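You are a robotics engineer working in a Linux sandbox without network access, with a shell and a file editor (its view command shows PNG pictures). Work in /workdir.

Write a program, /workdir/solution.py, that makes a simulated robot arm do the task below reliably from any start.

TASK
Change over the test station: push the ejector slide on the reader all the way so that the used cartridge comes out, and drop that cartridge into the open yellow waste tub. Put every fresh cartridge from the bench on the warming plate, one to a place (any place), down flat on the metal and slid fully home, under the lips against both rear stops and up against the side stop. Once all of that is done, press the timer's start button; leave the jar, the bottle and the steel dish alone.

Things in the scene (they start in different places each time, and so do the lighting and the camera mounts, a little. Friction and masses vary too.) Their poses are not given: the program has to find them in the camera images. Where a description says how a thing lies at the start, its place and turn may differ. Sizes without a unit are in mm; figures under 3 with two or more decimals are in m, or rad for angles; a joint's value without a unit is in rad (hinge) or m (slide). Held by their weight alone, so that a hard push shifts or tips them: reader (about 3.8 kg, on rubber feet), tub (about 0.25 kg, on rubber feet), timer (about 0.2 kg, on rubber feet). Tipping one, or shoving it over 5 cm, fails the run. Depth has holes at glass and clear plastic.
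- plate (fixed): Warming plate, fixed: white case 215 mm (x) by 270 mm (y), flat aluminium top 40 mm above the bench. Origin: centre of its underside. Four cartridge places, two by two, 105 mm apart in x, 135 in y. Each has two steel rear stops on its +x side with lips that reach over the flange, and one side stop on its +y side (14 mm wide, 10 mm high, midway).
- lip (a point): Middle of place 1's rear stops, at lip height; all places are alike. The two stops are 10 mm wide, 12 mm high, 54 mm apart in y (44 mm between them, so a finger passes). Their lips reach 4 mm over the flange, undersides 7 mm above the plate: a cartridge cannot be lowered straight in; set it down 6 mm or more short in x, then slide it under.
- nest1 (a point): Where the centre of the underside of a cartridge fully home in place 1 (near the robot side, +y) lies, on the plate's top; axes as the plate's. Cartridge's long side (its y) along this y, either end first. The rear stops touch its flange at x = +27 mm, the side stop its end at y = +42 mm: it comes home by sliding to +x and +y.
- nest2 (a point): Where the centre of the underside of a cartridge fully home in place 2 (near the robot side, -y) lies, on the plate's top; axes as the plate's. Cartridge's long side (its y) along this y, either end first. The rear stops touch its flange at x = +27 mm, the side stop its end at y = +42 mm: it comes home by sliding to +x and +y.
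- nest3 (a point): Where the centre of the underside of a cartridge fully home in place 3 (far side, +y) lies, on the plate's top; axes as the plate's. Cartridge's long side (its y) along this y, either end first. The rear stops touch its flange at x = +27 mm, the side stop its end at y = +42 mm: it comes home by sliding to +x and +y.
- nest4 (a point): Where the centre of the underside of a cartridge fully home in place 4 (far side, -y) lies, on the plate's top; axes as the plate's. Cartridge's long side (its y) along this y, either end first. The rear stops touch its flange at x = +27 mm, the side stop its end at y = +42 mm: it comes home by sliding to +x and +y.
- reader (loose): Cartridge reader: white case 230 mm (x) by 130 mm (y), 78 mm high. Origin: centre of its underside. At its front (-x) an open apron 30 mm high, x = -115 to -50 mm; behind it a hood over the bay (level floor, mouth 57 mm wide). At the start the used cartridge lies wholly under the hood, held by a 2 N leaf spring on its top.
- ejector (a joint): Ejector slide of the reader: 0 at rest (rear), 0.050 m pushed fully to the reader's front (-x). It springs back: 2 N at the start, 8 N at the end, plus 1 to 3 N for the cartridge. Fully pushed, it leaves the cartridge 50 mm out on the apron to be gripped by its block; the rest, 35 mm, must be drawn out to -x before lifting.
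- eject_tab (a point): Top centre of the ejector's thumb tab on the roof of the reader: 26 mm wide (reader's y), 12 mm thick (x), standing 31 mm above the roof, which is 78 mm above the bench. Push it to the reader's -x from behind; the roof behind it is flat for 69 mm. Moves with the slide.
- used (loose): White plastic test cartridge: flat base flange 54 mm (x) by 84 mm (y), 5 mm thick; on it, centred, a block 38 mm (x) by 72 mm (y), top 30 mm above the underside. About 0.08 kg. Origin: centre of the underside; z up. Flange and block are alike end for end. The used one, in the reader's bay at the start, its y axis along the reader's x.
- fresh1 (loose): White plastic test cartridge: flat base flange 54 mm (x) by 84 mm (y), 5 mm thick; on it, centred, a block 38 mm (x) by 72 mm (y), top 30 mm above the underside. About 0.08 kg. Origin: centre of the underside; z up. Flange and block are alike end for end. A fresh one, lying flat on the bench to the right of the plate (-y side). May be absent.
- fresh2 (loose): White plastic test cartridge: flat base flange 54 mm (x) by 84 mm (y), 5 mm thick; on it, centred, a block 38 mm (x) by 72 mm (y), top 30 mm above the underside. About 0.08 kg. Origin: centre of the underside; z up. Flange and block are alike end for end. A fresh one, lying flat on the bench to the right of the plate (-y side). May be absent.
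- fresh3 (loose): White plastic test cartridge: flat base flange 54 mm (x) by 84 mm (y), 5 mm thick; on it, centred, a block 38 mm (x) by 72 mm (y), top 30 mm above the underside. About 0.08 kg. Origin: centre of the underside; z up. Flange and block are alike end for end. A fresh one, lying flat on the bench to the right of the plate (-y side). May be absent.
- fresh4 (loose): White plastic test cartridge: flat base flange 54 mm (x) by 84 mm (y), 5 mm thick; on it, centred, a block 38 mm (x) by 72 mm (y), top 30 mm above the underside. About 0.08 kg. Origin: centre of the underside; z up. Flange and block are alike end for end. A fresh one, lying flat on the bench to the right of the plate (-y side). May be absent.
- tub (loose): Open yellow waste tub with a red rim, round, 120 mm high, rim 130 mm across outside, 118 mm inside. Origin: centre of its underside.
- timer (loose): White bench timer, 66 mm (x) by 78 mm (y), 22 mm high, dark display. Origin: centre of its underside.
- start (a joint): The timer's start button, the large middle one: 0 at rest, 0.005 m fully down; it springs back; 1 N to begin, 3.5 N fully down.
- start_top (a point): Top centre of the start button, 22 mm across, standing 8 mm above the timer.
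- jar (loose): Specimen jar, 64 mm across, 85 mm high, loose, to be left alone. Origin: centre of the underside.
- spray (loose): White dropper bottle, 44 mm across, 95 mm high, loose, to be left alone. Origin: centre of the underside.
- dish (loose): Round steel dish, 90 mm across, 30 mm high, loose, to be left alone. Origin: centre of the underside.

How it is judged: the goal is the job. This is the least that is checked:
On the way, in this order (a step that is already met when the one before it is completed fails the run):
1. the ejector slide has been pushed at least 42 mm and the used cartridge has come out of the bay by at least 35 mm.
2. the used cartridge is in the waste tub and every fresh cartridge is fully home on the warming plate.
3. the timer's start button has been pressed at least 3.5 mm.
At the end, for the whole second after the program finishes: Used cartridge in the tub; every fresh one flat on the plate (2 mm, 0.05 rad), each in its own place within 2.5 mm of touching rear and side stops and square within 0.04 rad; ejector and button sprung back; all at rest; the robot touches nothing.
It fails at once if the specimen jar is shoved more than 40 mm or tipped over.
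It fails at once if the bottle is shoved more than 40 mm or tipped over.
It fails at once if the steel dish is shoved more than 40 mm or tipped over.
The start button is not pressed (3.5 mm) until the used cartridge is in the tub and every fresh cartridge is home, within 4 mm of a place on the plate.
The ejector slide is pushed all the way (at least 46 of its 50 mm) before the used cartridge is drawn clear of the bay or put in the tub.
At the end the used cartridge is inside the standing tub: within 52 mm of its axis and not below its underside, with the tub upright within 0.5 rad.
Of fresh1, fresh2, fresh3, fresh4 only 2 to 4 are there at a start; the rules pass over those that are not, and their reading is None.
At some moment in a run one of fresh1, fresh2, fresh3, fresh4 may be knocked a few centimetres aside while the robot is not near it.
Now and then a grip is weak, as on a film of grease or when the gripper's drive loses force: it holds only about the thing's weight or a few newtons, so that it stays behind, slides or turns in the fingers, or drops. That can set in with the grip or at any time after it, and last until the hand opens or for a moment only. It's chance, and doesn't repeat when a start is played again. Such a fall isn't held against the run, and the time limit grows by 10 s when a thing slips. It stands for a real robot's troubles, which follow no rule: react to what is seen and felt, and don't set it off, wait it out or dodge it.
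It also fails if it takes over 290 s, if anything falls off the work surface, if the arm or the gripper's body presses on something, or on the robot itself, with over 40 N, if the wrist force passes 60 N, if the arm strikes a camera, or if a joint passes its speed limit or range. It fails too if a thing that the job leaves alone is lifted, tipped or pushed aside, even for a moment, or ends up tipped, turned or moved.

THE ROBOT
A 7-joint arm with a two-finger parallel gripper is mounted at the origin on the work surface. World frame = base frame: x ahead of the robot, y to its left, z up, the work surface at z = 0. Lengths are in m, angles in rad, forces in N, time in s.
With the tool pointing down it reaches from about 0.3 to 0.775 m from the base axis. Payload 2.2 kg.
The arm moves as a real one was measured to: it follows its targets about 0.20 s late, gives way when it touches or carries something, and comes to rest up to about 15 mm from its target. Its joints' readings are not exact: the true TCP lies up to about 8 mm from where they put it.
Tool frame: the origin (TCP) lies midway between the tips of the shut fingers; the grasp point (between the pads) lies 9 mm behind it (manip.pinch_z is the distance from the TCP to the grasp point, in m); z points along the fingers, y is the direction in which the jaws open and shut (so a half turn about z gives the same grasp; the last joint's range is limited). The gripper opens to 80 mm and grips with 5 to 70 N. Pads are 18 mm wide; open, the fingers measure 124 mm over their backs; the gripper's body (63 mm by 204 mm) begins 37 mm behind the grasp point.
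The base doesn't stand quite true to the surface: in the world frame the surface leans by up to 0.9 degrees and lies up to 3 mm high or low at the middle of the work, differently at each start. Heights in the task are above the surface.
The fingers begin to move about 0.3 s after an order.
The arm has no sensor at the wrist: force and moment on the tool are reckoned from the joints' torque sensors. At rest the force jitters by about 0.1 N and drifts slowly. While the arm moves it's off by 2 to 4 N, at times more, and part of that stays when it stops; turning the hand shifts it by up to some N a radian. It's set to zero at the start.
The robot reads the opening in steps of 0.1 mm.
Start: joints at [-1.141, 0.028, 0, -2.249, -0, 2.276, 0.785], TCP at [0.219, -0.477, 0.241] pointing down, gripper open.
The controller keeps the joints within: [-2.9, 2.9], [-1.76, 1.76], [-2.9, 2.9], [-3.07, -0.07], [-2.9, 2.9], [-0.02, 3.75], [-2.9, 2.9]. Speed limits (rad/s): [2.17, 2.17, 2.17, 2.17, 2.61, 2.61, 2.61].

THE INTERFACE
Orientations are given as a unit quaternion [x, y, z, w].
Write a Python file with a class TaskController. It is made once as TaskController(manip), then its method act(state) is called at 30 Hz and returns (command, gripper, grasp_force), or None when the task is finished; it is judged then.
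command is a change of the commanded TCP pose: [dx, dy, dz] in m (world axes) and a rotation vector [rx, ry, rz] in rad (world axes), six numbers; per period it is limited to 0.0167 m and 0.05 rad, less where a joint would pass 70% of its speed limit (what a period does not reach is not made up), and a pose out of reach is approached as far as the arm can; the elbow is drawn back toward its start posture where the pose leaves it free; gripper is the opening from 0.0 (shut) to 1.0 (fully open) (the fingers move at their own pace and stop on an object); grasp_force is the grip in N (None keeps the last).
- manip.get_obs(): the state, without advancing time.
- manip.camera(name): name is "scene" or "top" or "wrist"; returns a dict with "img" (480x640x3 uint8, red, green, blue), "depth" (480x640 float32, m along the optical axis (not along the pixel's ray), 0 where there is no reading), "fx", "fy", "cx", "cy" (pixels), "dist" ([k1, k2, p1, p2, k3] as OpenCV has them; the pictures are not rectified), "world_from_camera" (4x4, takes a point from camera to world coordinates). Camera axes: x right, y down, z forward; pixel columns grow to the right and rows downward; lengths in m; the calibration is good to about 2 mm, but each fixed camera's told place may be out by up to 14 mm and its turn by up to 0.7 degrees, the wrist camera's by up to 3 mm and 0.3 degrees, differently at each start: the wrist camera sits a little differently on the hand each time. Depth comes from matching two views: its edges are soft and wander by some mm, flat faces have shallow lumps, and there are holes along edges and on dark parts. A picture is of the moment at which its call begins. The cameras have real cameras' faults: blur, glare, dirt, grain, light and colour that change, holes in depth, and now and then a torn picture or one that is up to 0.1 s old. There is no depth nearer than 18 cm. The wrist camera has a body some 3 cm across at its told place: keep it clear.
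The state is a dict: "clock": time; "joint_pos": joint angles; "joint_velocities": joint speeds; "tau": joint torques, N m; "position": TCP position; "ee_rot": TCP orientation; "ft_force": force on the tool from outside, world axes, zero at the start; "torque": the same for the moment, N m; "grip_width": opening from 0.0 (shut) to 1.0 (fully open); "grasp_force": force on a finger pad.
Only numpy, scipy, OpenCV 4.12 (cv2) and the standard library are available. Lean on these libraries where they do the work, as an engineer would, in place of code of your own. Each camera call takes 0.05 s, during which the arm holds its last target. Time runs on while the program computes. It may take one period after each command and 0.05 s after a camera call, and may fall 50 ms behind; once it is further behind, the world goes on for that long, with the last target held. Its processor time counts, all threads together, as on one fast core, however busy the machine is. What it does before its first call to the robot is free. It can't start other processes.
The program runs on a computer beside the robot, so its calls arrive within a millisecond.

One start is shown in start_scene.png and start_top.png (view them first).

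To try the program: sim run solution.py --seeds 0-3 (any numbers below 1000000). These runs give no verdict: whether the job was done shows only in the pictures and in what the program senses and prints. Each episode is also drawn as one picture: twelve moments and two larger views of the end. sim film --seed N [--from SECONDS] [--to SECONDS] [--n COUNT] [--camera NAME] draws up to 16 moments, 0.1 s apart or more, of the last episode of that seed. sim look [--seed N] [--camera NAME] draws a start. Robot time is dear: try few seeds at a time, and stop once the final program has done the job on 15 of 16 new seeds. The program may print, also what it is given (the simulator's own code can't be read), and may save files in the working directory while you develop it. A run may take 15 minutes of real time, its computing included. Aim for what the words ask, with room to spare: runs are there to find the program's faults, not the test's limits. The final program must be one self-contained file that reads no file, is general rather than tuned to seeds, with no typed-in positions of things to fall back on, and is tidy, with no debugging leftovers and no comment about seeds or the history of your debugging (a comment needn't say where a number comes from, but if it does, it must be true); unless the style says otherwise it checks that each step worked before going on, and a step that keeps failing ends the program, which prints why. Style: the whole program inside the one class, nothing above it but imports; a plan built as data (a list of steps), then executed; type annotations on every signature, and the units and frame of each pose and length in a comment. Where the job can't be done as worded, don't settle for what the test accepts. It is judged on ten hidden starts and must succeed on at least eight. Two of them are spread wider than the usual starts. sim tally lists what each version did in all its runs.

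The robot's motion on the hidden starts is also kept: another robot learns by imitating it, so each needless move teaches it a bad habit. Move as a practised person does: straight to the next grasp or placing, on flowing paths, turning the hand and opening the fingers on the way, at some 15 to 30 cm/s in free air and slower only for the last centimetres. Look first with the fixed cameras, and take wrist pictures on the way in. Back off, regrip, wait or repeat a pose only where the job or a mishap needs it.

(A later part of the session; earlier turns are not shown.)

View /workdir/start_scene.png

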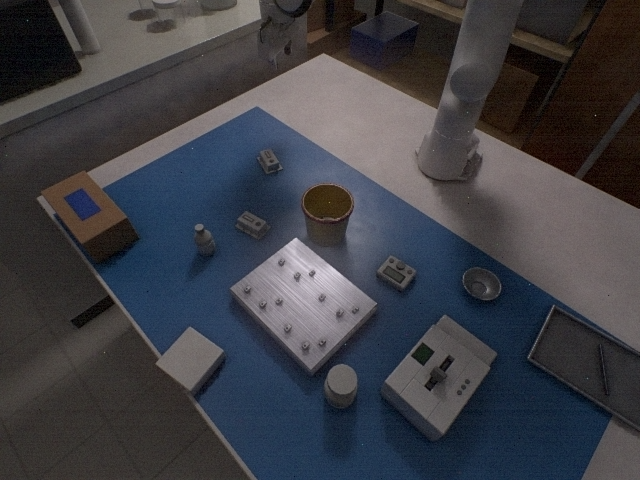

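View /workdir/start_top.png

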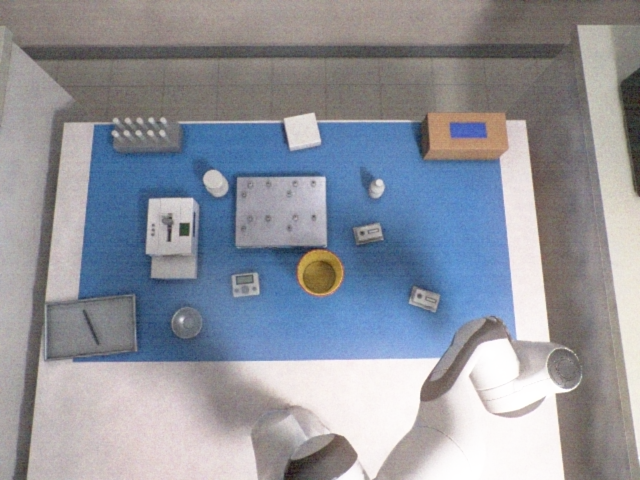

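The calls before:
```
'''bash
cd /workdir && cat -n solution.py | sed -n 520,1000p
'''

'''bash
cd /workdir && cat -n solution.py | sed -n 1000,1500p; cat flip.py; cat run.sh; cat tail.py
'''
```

```text
   520	                yield from self._set_aside(self._free_spot([(self._carried(), self.held, 0.0)])[1])
   521	            self._halt()
   522	        self.in_contact = True
   523	        if self.held is not None and self._slipped() and self.state["grasp_force"] < 2:
   524	            self.whereabouts, self.opening, self.held = self._hand()[:2], self.held.opening, None
   525	        elif self.held is not None:
   526	            yield from self._open_jaws()
   527	        raised = self.carrot.copy()
   528	        raised[2] = max(raised[2], self.TUB_HEIGHT + 0.02)
   529	        self._go((raised, self.APPROACH))
   530	        yield from self._until(lambda: self._hand()[2] > raised[2] - 0.05, 3.0, guarded=False)
   531	        self.in_contact, self.tare = False, self.force.copy()
   532	
   533	    def _search(self, note: Callable[[View], Optional[bool]]) -> Script:
   534	        """Looks down on a missing cartridge's whereabouts, then on whatever the fixed cameras find new.
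   535	
   536	        Ends with the first wrist picture for which `note` has an answer, and returns that answer.
   537	        """
   538	        self.opening = self.MAX_OPENING
   539	        spots = [self.whereabouts]
   540	        for look in range(4):
   541	            if look == 1:
   542	                spots += [lump[:, :2].mean(axis=0) for view in self._fixed_views() for lump in self._lumps(view, 0.015)]
   543	                spots.append(self.tub[:2, 3])
   544	            if look == len(spots):
   545	                break
   546	            self.whereabouts = spots[look]
   547	            above = self._pose(self._frame(*spots[look], self.SEARCH_HEIGHT, self.carrot[5]) @ self._pointing_down())
   548	            self._travel(above)
   549	            yield from self._until(lambda: np.linalg.norm((self._hand() - above)[:3]) < 0.010 and not self.route)
   550	            for _ in range(2):
   551	                if (answer := note(self._view("wrist", self.shift))) is not None:
   552	                    return answer
   553	                yield
   554	        raise self.Mishap("the cartridge is nowhere to be gripped")
   555	
   556	    def _note_used(self, view: View) -> Optional[bool]:
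   557	        """True if the used cartridge is in the tub, False if it lies elsewhere (noted), None if unseen."""
   558	        if self._tub_holds_cartridge(view):
   559	            return True
   560	        self.used = next(self._strays(view), None)
   561	        return None if self.used is None else False
   562	
   563	    def _note_fresh(self, view: View) -> Optional[bool]:
   564	        """Brings the list of loose cartridges up to date. True if it has gained one, else None."""
   565	        self._forget_moved(view, self._see_plate(view), 0.003)
   566	        self.loose = [frame for frame in self.loose if not (self._upright(frame) and self._gone(view, frame))]
   567	        missing = max(self.count - len(self.filled) - len(self.loose), 0)
   568	        found = list(itertools.islice(self._strays(view), missing))
   569	        self.loose += found
   570	        return True if found else None
   571	
   572	    def _roll_over(self, cartridge: np.ndarray) -> Script:
   573	        """Rolls a fallen cartridge towards upright and lets it settle on a free spot of the bench."""
   574	        costs = self._pick_costs(self._room(self._obstacles()), cartridge)
   575	        rolls = [(cartridge @ grip.hand @ self._leaning(roll) @ np.linalg.inv(grip.hand), grip, cost)
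   576	                 for grip, cost in zip(self._grips_for(cartridge), costs) for roll in (-self.ROLL, self.ROLL)]
   577	        grip, hand = self._free_spot([roll for roll in rolls if roll[0][2, 2] > cartridge[2, 2] + 0.4])
   578	        yield from self._grasp(cartridge, grip)
   579	        yield from self._set_aside(hand)
   580	
   581	    def _free_spot(self, holds: Sequence[tuple[np.ndarray, Grip, float]]) -> tuple[Grip, np.ndarray]:
   582	        """Of the holds (cartridge frame, grip, cost), the best one's grip and tool frame to lay it on the bench."""
   583	        room = self._room(self._obstacles())
   584	        spots = [(self.plate @ (x, y, 0, 1))[:2] for x in (-0.19, -0.12, -0.05) for y in (-0.26, -0.33, -0.40)]
   585	        options = []
   586	        for (cartridge, grip, cost), spot in itertools.product(holds, spots):
   587	            hand = self._poised(cartridge, spot, 0.003) @ grip.hand
   588	            outline = np.vstack([self._hand_points(grip.opening), self._within(grip.hand, self._body_points())])
   589	            crowding = self._crowding(room, self._frame(z=0.004) @ hand, outline)
   590	            if hand[2, 2] < -0.6:
   591	                options.append((cost + crowding + np.linalg.norm(spot - cartridge[:2, 3]), grip, hand))
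   592	        cost, grip, hand = min(options, key=lambda option: option[0], default=(np.inf, None, None))
   593	        if cost > self.COLLISION_COST:
   594	            raise self.Mishap("there is no room to lay the cartridge down")
   595	        return grip, hand
   596	
   597	    def _set_aside(self, hand: np.ndarray) -> Script:
   598	        """Carries the cartridge to the tool frame `hand`, just above the bench, and lets go."""
   599	        release = self._pose(hand)
   600	        self._travel(release + [0, 0, 0.04, 0, 0, 0], self.APPROACH)
   601	        self._go((release, 0.06))
   602	        yield from self._until(lambda: np.linalg.norm((self._hand() - release)[:3]) < 0.003)
   603	        yield from self._open_jaws()
   604	        self._go((release - np.r_[0.06 * hand[:3, 2], 0, 0, 0], self.APPROACH))
   605	
   606	    # ------------------------------------------------------------------ choosing grips and places
   607	
   608	    def _list_grips(self) -> list[Grip]:
   609	        """Grips across the block or end to end, upright or leaning, central or towards an end."""
   610	        grips = []
   611	        for quarter, lean, along in itertools.product(range(4), (0, -0.2, 0.2), (0, -0.018, 0.018)):
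   612	            across = quarter % 2 == 1
   613	            if across or along == 0:
   614	                hand = (self._frame(0, along, self.GRIP_HEIGHT, quarter * np.pi / 2)
   615	                        @ self._pointing_down() @ self._leaning(lean))
   616	                width = self.BLOCK.length if across else self.BLOCK.width
   617	                cost = (0 if across else 0.25) + 0.8 * abs(lean) + 10 * abs(along)
   618	                grips.append(self.Grip(hand, width, min(width + 0.024, self.MAX_OPENING), cost))
   619	        return grips
   620	
   621	    def _grips_for(self, cartridge: np.ndarray) -> list[Grip]:
   622	        """The usual grips, or for a fallen cartridge grips on its level axis, leaning by various angles."""
   623	        if self._upright(cartridge):
   624	            return self.grips
   625	        if cartridge[2, 2] < -0.75:  # on its back: by the flange
   626	            axis, width, pinch = 0, self.FLANGE.length, (0, 0, 0)
   627	        elif abs(cartridge[2, 1]) < abs(cartridge[2, 0]):  # on its side: end to end
   628	            axis, width, pinch = 1, self.BLOCK.width, (0.011 * np.sign(cartridge[2, 0]), 0, 0.021)
   629	        else:  # on its end: across the block
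   630	            axis, width, pinch = 0, self.BLOCK.length, (0, 0.010 * np.sign(cartridge[2, 1]), 0.021)
   631	        grips = []
   632	        for sign, lean in itertools.product((1, -1), np.radians((-48, -34, -20, 20, 34, 48))):
   633	            jaws = sign * np.eye(3)[axis]
   634	            down = -cartridge[2, :3] * (1 - abs(jaws))
   635	            down /= np.linalg.norm(down)
   636	            hand = self._frame(*pinch)
   637	            hand[:3, :3] = np.column_stack([np.cross(jaws, down), jaws, down])
   638	            hand = hand @ self._leaning(lean) @ self._frame(z=self.manip.pinch_z)
   639	            if hand[2, 2] < 0.05 or width == self.FLANGE.length:  # the fingers keep clear of the flange
   640	                grips.append(self.Grip(hand, width, min(width + 0.024, self.MAX_OPENING), 0.2 * abs(lean)))
   641	        return grips
   642	
   643	    def _bay_grip(self) -> Grip:
   644	        """Across the end of the block that sticks out of the bay, the cartridge's +y end."""
   645	        hand = self._frame(0, 0.013, self.GRIP_HEIGHT, -np.pi / 2) @ self._pointing_down()
   646	        return self.Grip(hand, self.BLOCK.length, self.BLOCK.length + 0.024, 0.0)
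   647	
   648	    def _pick_costs(self, room: Sequence[np.ndarray], cartridge: np.ndarray) -> np.ndarray:
   649	        """Cost of taking the cartridge with each grip, as metres of travel."""
   650	        costs = []
   651	        for grip in self._grips_for(cartridge):
   652	            hand = cartridge @ grip.hand
   653	            costs.append(grip.cost + 0.05 * abs(self._pose(hand)[5] - self.carrot[5])
   654	                         + self._crowding(room, hand, self._hand_points(grip.opening)))
   655	        return np.array(costs)
   656	
   657	    def _job_costs(self, cartridges: Sequence[np.ndarray]) -> tuple[np.ndarray, list[int]]:
   658	        """Costs (m) by cartridge, free place and grip; and the list of free places."""
   659	        free = [place for place in range(len(self.PLACES)) if place not in self.filled]
   660	        room = self._room(self._obstacles([]))
   661	        body = self._hand_points(None)
   662	        placing = {}
   663	        costs = np.zeros((len(cartridges), len(free), len(self.grips)))
   664	        for i, cartridge in enumerate(cartridges):
   665	            others = [other for other in cartridges if other is not cartridge]
   666	            picking = self._pick_costs(self._room(self._obstacles(others)), cartridge)
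   667	            for j, place in enumerate(free):
   668	                goal = self._set_down(place, cartridge)
   669	                key = (place, goal[0, 0] > 0)
   670	                if key not in placing:
   671	                    placing[key] = np.array([self._crowding(room, goal @ grip.hand, body) for grip in self.grips])
   672	                in_the_way = sum(other[2, 3] > 0.02 and np.linalg.norm((goal - other)[:2, 3]) < 0.1 for other in others)
   673	                costs[i, j] = picking + placing[key] + np.linalg.norm((goal - cartridge)[:2, 3]) + 3 * in_the_way
   674	        return costs, free
   675	
   676	    def _choose_job(self, candidates: list[np.ndarray], planned: Optional[Grip] = None) -> Job:
   677	        """The nearest easy candidate, with the grip and place that also leave good places for the rest.
   678	
   679	        A grip already `planned` is kept unless another is clearly better. Cartridges that have
   680	        fallen over, or lie astray on the plate, go first.
   681	        """
   682	        for cartridge in candidates:
   683	            if not self._upright(cartridge):
   684	                return self.Job(cartridge, self._best_grip(cartridge), None)
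   685	        cartridges = candidates + [other for other in self.loose
   686	                                   if self._upright(other) and not any(other is c for c in candidates)]
   687	        costs, free = self._job_costs(cartridges)
   688	        if len(cartridges) > len(free):
   689	            raise self.Mishap("there are more cartridges than places")
   690	        costs[0] -= [0.3 * (grip is planned) for grip in self.grips]
   691	        cheapest = costs.min(axis=2)
   692	        first = min(range(len(candidates)), key=lambda i: (
   693	            candidates[i][2, 3] < 0.02,
   694	            np.linalg.norm(candidates[i][:2, 3] - self.carrot[:2]) + 0.3 * cheapest[i].min()))
   695	        started = self._started_place(cartridges[first])
   696	        orders = [order for order in itertools.permutations(range(len(free)), len(cartridges))
   697	                  if started in (None, free[order[first]])]
   698	        place = min(orders, key=lambda order: cheapest[range(len(cartridges)), order].sum())[first]
   699	        return self.Job(cartridges[first], self.grips[int(costs[first, place].argmin())], free[place])
   700	
   701	    def _best_grip(self, cartridge: np.ndarray) -> Grip:
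   702	        """The grip with which the cartridge is most easily picked up."""
   703	        return self._grips_for(cartridge)[int(self._pick_costs(self._room(self._obstacles()), cartridge).argmin())]
   704	
   705	    def _ejected(self) -> np.ndarray:
   706	        """Frame of the used cartridge after a full stroke of the ejector."""
   707	        return self.reader @ self._frame(self.EJECTED_X, 0, self.APRON.height, np.pi / 2)
   708	
   709	    def _place(self, place: int) -> np.ndarray:
   710	        """Frame of a cartridge that is home in the place."""
   711	        return self.plate @ self._frame(*self.PLACES[place], self.PLATE.height)
   712	
   713	    def _set_down(self, place: int, cartridge: np.ndarray) -> np.ndarray:
   714	        """Frame in which to set the cartridge down short of the place, the nearer end first."""
   715	        flipped = cartridge[:3, 0] @ self.plate[:3, 0] < 0
   716	        return self._place(place) @ self._frame(*self.SET_DOWN, 0, np.pi * flipped)
   717	
   718	    def _poised(self, cartridge: np.ndarray, spot: np.ndarray, z: float) -> np.ndarray:
   719	        """The cartridge's frame shifted so that its middle is over `spot` and its lowest point at z (m)."""
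   720	        body = self._body_points() @ cartridge[:3, :3].T + cartridge[:3, 3]
   721	        return self._frame(*(spot - body[:, :2].mean(axis=0)), z - body[:, 2].min()) @ cartridge
   722	
   723	    @staticmethod
   724	    def _upright(cartridge: np.ndarray) -> bool:
   725	        return cartridge[2, 2] > 0.8
   726	
   727	    @staticmethod
   728	    def _lies_flat(cartridge: np.ndarray, floor: float) -> bool:
   729	        """Whether the cartridge lies flat on a surface of height `floor` (m)."""
   730	        return abs(cartridge[2, 3] - floor) < 0.003 and cartridge[2, 2] > 0.998
   731	
   732	    def _started_place(self, cartridge: np.ndarray) -> Optional[int]:
   733	        """The free place, if any, into which the cartridge can be slid from where it lies."""
   734	        for place in range(len(self.PLACES)):
   735	            x, y, _ = self._within(self._place(place), cartridge[:3, 3])
   736	            if (place not in self.filled and self._lies_flat(cartridge, self.PLATE.height) and -0.022 < x < 0.003
   737	                    and -0.015 < y < 0.003 and abs(cartridge[:3, 0] @ self.plate[:3, 1]) < 0.2):
   738	                return place
   739	        return None
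   740	
   741	    def _hover(self, cartridge: np.ndarray, grip: Grip) -> np.ndarray:
   742	        """Pose above the grip from which the wrist camera reads the block's top."""
   743	        hand = cartridge @ grip.hand
   744	        top = (self._body_points() @ cartridge[2, :3]).max() + cartridge[2, 3]
   745	        if not self._upright(cartridge):
< truncated lines 227-266 >
...(cells), body[:, 2].max())
   786	        return heights
   787	
   788	    def _stamp(self, heights: np.ndarray, frame: np.ndarray, face: Face, value: float) -> None:
   789	        """Sets the map to `value` (m) under a face of the thing at `frame`."""
   790	        corners = np.array([(face.x + x * face.length / 2, y * face.width / 2, 0, 1)
   791	                            for x, y in ((1, 1), (1, -1), (-1, -1), (-1, 1))]) @ frame.T
   792	        cv2.fillConvexPoly(heights, np.column_stack(self._cells(corners)[::-1]).astype(np.int32), value)
   793	
   794	    def _cells(self, points: np.ndarray) -> tuple[np.ndarray, np.ndarray]:
   795	        """Map rows and columns of bench points (m)."""
   796	        index = np.rint((points[..., :2] - self.MAP_ORIGIN) / self.CELL).astype(int)
   797	        return np.clip(index[..., 0], 0, self.MAP_SHAPE[0] - 1), np.clip(index[..., 1], 0, self.MAP_SHAPE[1] - 1)
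   798	
   799	    def _room(self, heights: np.ndarray) -> list[np.ndarray]:
   800	        """The height map (m) with its obstacles widened by 0, 1, 2... cells."""
   801	        return [self._widen(heights, margin) for margin in np.arange(0, self.WANTED_CLEARANCE + 1e-6, self.CELL)]
   802	
   803	    def _widen(self, heights: np.ndarray, margin: float) -> np.ndarray:
   804	        """The height map with every obstacle grown sideways by `margin` (m)."""
   805	        size = 2 * round(margin / self.CELL) + 1
   806	        return cv2.dilate(heights, cv2.getStructuringElement(cv2.MORPH_ELLIPSE, (size, size)))
   807	
   808	    def _crowding(self, room: Sequence[np.ndarray], hand: np.ndarray, outline: np.ndarray) -> float:
   809	        """Cost (m of travel) of the tool frame `hand` for want of room, of reach or of turn in the last joint."""
   810	        points = outline @ hand[:3, :3].T + hand[:3, 3]
   811	        if hand[2, 2] > -0.95:
   812	            points = np.vstack([points, self._wrist_points(hand)])
   813	        cells = self._cells(points)
   814	        hits = [np.count_nonzero(heights[cells] > points[:, 2] - 0.005) for heights in room]
   815	        last_joint = np.arctan2(hand[1, 3], hand[0, 3]) + np.pi / 4 - self._yaw(hand)
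   816	        stretch = np.linalg.norm(hand[:3, 3] - 0.27 * hand[:3, 2] - self.SHOULDER) - self.EASY_REACH
   817	        return (0.12 * np.count_nonzero(hits) ** 2 + 0.2 * hits[0] + 5 * max(stretch, 0) + 200 * max(stretch - 0.05, 0)
   818	                + 50.0 * (np.cos(last_joint) < np.cos(2.65)))
   819	
   820	    def _hand_points(self, opening: Optional[float]) -> np.ndarray:
   821	        """Points (m, tool frame) on the undersides of body, camera, flange and, given an opening, fingers."""
   822	        patches = [(-0.0315, 0.0315, -0.102, 0.102, -0.046), (0.03, 0.10, -0.021, 0.011, -0.077),
   823	                   (-0.045, 0.045, -0.045, 0.045, -0.105), (-0.06, 0.06, -0.06, 0.06, -0.16)]
   824	        if opening is not None:
   825	            for side, (thickness, z) in itertools.product((-1, 1), ((0.012, 0.0), (0.022, -0.018))):
   826	                patches.append((-0.010, 0.010, side * opening / 2, side * (opening / 2 + thickness), z))
   827	        return np.vstack([self._patch(*patch) for patch in patches])
   828	
   829	    def _wrist_points(self, hand: np.ndarray) -> np.ndarray:
   830	        """Bench points (m) under the wrist's housing, which comes low only when the tool frame leans far."""
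   831	        fingers = hand[:3, 2]
   832	        top = hand[:3, 3] - 0.219 * fingers
   833	        elbow = np.r_[0.2 * top[:2] / np.linalg.norm(top[:2]), 0.55]  # roughly
   834	        axle = np.cross(fingers, elbow - top)
   835	        axle /= np.linalg.norm(axle)
   836	        axes = np.array([np.cross(axle, fingers), axle, fingers])
   837	        return top + self._patch(-0.04, 0.16, -0.12, 0.12, 0.0) @ axes - (0, 0, 0.06)
   838	
   839	    def _body_points(self) -> np.ndarray:
   840	        """Points (m, cartridge frame) over the top and bottom faces of a cartridge's block and flange."""
   841	        return np.vstack([self._patch(-face.length / 2, face.length / 2, -face.width / 2, face.width / 2, z)
   842	                          for face in (self.BLOCK, self.FLANGE) for z in (0.0, face.height)])
   843	
   844	    @staticmethod
   845	    @functools.lru_cache(maxsize=None)
   846	    def _patch(x0: float, x1: float, y0: float, y1: float, z: float) -> np.ndarray:
   847	        """Points at most 12 mm apart over a rectangle at height z (m)."""
   848	        xs, ys = (np.linspace(a, b, int(abs(b - a) / 0.012) + 2) for a, b in ((x0, x1), (y0, y1)))
   849	        return np.array([(x, y, z) for x in xs for y in ys])
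   850	
   851	    def _travel(self, goal: np.ndarray, speed: float = CRUISE) -> None:
   852	        """Routes the hand to the pose `goal`, at `speed` (m/s), on the lowest arch that clears everything.
   853	
   854	        With a cartridge in hand a bend round something tall is preferred to a climb over it.
   855	        """
   856	        start = self.route[-1][0] if self.route else self.carrot
   857	        outline = self._hand_points(self.MAX_OPENING if self.held is None else self.held.width)
   858	        if self.held is not None:
   859	            outline = np.vstack([outline, self._within(self.held.hand, self._body_points())])
   860	        heights = self._widen(self._obstacles(), self.PATH_MARGIN) + self.PATH_MARGIN
   861	        share = np.linspace(0, 1, 21)
   862	        line = start + np.outer(share, goal - start)
   863	        turned = np.einsum("nij,pj->npi", self._rotation(line).as_matrix(), outline)
   864	        sideways = np.array([start[1] - goal[1], goal[0] - start[0]])
   865	        routes = []
   866	        for bend in (0, -0.15, 0.15, -0.3, 0.3) if self.held is not None else (0,):
   867	            path = line.copy()
   868	            path[:, :2] += bend * np.outer(np.sin(np.pi * share), sideways)
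   869	            floor = (heights[self._cells(turned + path[:, None, :3])] - turned[..., 2]).max(axis=1)
   870	            floor[0] = max(floor[0], min(start[2] + 0.04, goal[2]))
   871	            path[:, 2] = self._arch(np.maximum(floor, line[:, 2]))
   872	            path = np.vstack([start, path, goal])
   873	            length = np.linalg.norm(np.diff(path[:, :3], axis=0), axis=1).sum()
   874	            beyond = max(np.linalg.norm(path[:, :2], axis=1).max() - 0.74, 0)
   875	            routes.append((length + 4 * path[:, 2].max() + 10 * beyond, path))
   876	        self._go(*((pose, speed) for pose in min(routes, key=lambda route: route[0])[1][1:]))
   877	
   878	    @staticmethod
   879	    def _arch(floor: np.ndarray) -> np.ndarray:
   880	        """The lowest concave curve that lies on or above evenly spaced heights."""
   881	        arch = floor.copy()
   882	        for i, j in itertools.combinations(range(len(floor)), 2):
   883	            arch[i:j] = np.maximum(arch[i:j], floor[i] + (floor[j] - floor[i]) * np.arange(j - i) / (j - i))
   884	        return arch
   885	
   886	    # ------------------------------------------------------------------ seeing
   887	
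   888	    def _calibrate_wrist(self) -> None:
   889	        """Corrects the wrist camera's place by the open fingertips, which show as holes in its depth."""
   890	        column, row, gap = self.FINGERTIPS
   891	        middle, first, readings = round(column), round(row) - 30, []
   892	        for _ in range(3):
   893	            shot = self.manip.camera("wrist")
   894	            near = cv2.medianBlur((shot["depth"][first:first + 90] == 0).astype(np.uint8), 5)
   895	            top = int(np.argmax(near[:, middle - 130:middle + 130].sum(axis=1) > 36))
   896	            left = middle + 0.5 - np.median(near[top + 8:top + 40, middle::-1].argmax(axis=1))
   897	            right = middle - 0.5 + np.median(near[top + 8:top + 40, middle:].argmax(axis=1))
   898	            tips = np.r_[int(left) - 32:int(left) - 8, int(right) + 8:int(right) + 32]
   899	            readings.append(((left + right) / 2, first - 0.5 + np.median(near[:, tips].argmax(axis=0)), right - left))
   900	
   901	        def midpoint(u: float, v: float, pixels: float) -> np.ndarray:
   902	            ray = np.array([(u - shot["cx"]) / shot["fx"], (v - shot["cy"]) / shot["fy"], 1])
   903	            return ray * shot["fx"] * self.MAX_OPENING / max(pixels, 1)
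   904	
   905	        correction = midpoint(column, row, gap) - midpoint(*np.median(readings, axis=0))
   906	        if np.linalg.norm(correction) < 0.006:
   907	            self.mount = correction
   908	
   909	    def _view(self, name: str, shift: np.ndarray) -> View:
   910	        """Takes a picture and levels it on the bench; `shift` (m) is its told x, y minus the bench frame's."""
   911	        shot = self.manip.camera(name)
   912	        lens = np.array([[shot["fx"], 0, shot["cx"]], [0, shot["fy"], shot["cy"]], [0, 0, 1]])
   913	        depth, camera = shot["depth"], shot["world_from_camera"]
   914	        if np.any(shot["dist"]):
   915	            maps = cv2.initUndistortRectifyMap(lens, shot["dist"], None, lens, depth.shape[::-1], cv2.CV_32FC1)
   916	            depth = cv2.remap(depth, *maps, cv2.INTER_NEAREST)
   917	        depth = cv2.medianBlur(depth, 3)
   918	        if name == "wrist":
   919	            camera = camera @ self._frame(*self.mount)
   920	        rays = camera[:3, :3] @ np.linalg.inv(lens)
   921	        v, u = np.mgrid[0:depth.shape[0]:8, 0:depth.shape[1]:8]
   922	        sample = np.stack([u, v, np.ones_like(u)], axis=-1) * depth[::8, ::8, None]
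   923	        level = self._fit_level(sample[sample[..., 2] > 0] @ rays.T + camera[:3, 3])
   924	        if name == "wrist":
   925	            # Slope beyond the surveyed one is a false tilt of the hand, which skews all below the TCP.
   926	            false_tilt = level[:2] - self.slope
   927	            camera[:2] += np.outer(false_tilt, camera[2] - (0, 0, 0, self.state["position"][2]))
   928	        camera = np.linalg.inv(self._world_from_bench(level, shift)) @ camera
   929	        slope = (camera[2, :3] @ np.linalg.inv(lens)).astype(np.float32)
   930	        v, u = (np.arange(n, dtype=np.float32) for n in depth.shape)
   931	        height = depth * (slope[0] * u + (slope[1] * v + slope[2])[:, None]) + np.float32(camera[2, 3])
   932	        height[depth == 0] = np.nan
   933	        return self.View(height, lens @ np.linalg.inv(camera)[:3], camera[:3, 3], level)
   934	
   935	    def _fixed_views(self) -> list[View]:
   936	        return [self._view(name, shift) for name, shift in self.fixed_shift.items()]
   937	
   938	    def _fit_level(self, points: np.ndarray) -> np.ndarray:
   939	        """Plane of the bench, from world points (m) on it and on the plate's top."""
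   940	        far_corner = np.add(self.MAP_ORIGIN, np.multiply(self.MAP_SHAPE, self.CELL))
   941	        points = points[np.all((points[:, :2] > self.MAP_ORIGIN) & (points[:, :2] < far_corner), axis=1)]
   942	        terms = np.column_stack([points[:, :2], np.ones(len(points))])
   943	        level = self.level.copy()
   944	        rise = points[:, 2] - terms @ level
   945	        if np.count_nonzero(abs(rise) < 0.028) < 50:
   946	            return level
   947	        level[2] += np.median(rise[abs(rise) < 0.028])
   948	        for band in (0.015, 0.008, 0.005, 0.003):
   949	            z = points[:, 2] - self.PLATE.height * (points[:, 2] - terms @ level > self.PLATE.height - 0.005)
   950	            on = abs(z - terms @ level) < band
   951	            level = np.linalg.lstsq(terms[on], z[on], rcond=None)[0]
   952	        return level
   953	
   954	    @staticmethod
   955	    def _points(view: View, mask: np.ndarray) -> np.ndarray:
   956	        """Bench points (m) of the pixels in the mask."""
   957	        v, u = np.nonzero(mask)
   958	        rays = np.column_stack([u, v, np.ones(len(u))]) @ np.linalg.inv(view.projection[:, :3]).T
   959	        return view.eye + rays * ((view.height[v, u] - view.eye[2]) / rays[:, 2])[:, None]
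   960	
   961	    @staticmethod
   962	    def _sample(view: View, points: np.ndarray) -> np.ndarray:
   963	        """Heights (m) that the view shows in the directions of a 2-D array of bench points (m)."""
   964	        pixels = points @ view.projection[:, :3].T + view.projection[:, 3]
   965	        pixels = (pixels[..., :2] / pixels[..., 2:]).astype(np.float32)
   966	        return cv2.remap(view.height, pixels, None, cv2.INTER_NEAREST, borderValue=np.nan)
   967	
   968	    @staticmethod
   969	    def _evidence(views: Sequence[View], z: float, band: float, origin: Sequence[float],
   970	                  shape: Sequence[int], cell: float) -> np.ndarray:
   971	        """Grid at height z (m): +1 where a surface lies within `band` (m), -1 where the views look through."""
   972	        grid = np.array([[0, cell, origin[0]], [cell, 0, origin[1]], [0, 0, z], [0, 0, 1]])
   973	        total, votes = np.zeros(shape, np.float32), np.zeros(shape, np.float32)
   974	        for view in views:
   975	            seen = cv2.warpPerspective(view.height, view.projection @ grid, tuple(shape[::-1]),
   976	                                       flags=cv2.INTER_NEAREST | cv2.WARP_INVERSE_MAP, borderValue=np.nan)
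   977	            total += (abs(seen - z) <= band).astype(np.float32) - (seen < z - band)
   978	            votes += seen <= z + band
   979	        return total / np.maximum(votes, 1)
   980	
   981	    @staticmethod
   982	    def _score(evidence: np.ndarray, inside: np.ndarray, around: np.ndarray) -> np.ndarray:
   983	        """How well a shape fits at each cell: 1 where it is all surface, with free space around it."""
   984	        kernel = (inside / inside.sum() - around / around.sum()) / 2
   985	        return cv2.filter2D(evidence, -1, kernel.astype(np.float32), borderType=cv2.BORDER_CONSTANT)
   986	
   987	    def _match(self, evidence: np.ndarray, face: Face, turns: np.ndarray) -> tuple[np.ndarray, np.ndarray]:
   988	        """For each cell of the evidence, the best score of the face centred there, and its yaw (rad)."""
   989	        rim = 0.012
   990	        half = int((np.hypot(face.length, face.width) / 2 + 1.5 * rim) / self.CELL)
   991	        x, y = np.mgrid[-half:half + 1, -half:half + 1] * self.CELL
   992	        scores = []
   993	        for turn in turns:
   994	            outside = np.maximum(abs(x * np.cos(turn) + y * np.sin(turn)) - face.length / 2,
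   995	                                 abs(y * np.cos(turn) - x * np.sin(turn)) - face.width / 2)
   996	            scores.append(self._score(evidence, outside < 0, (outside > 0) & (outside < rim)))
   997	        return np.max(scores, axis=0), turns[np.argmax(scores, axis=0)]
   998	
   999	    def _find(self, views: Sequence[View], face: Face, turns: np.ndarray, what: str) -> np.ndarray:
  1000	        """Frame of the thing on the bench whose face fits the views best."""
```

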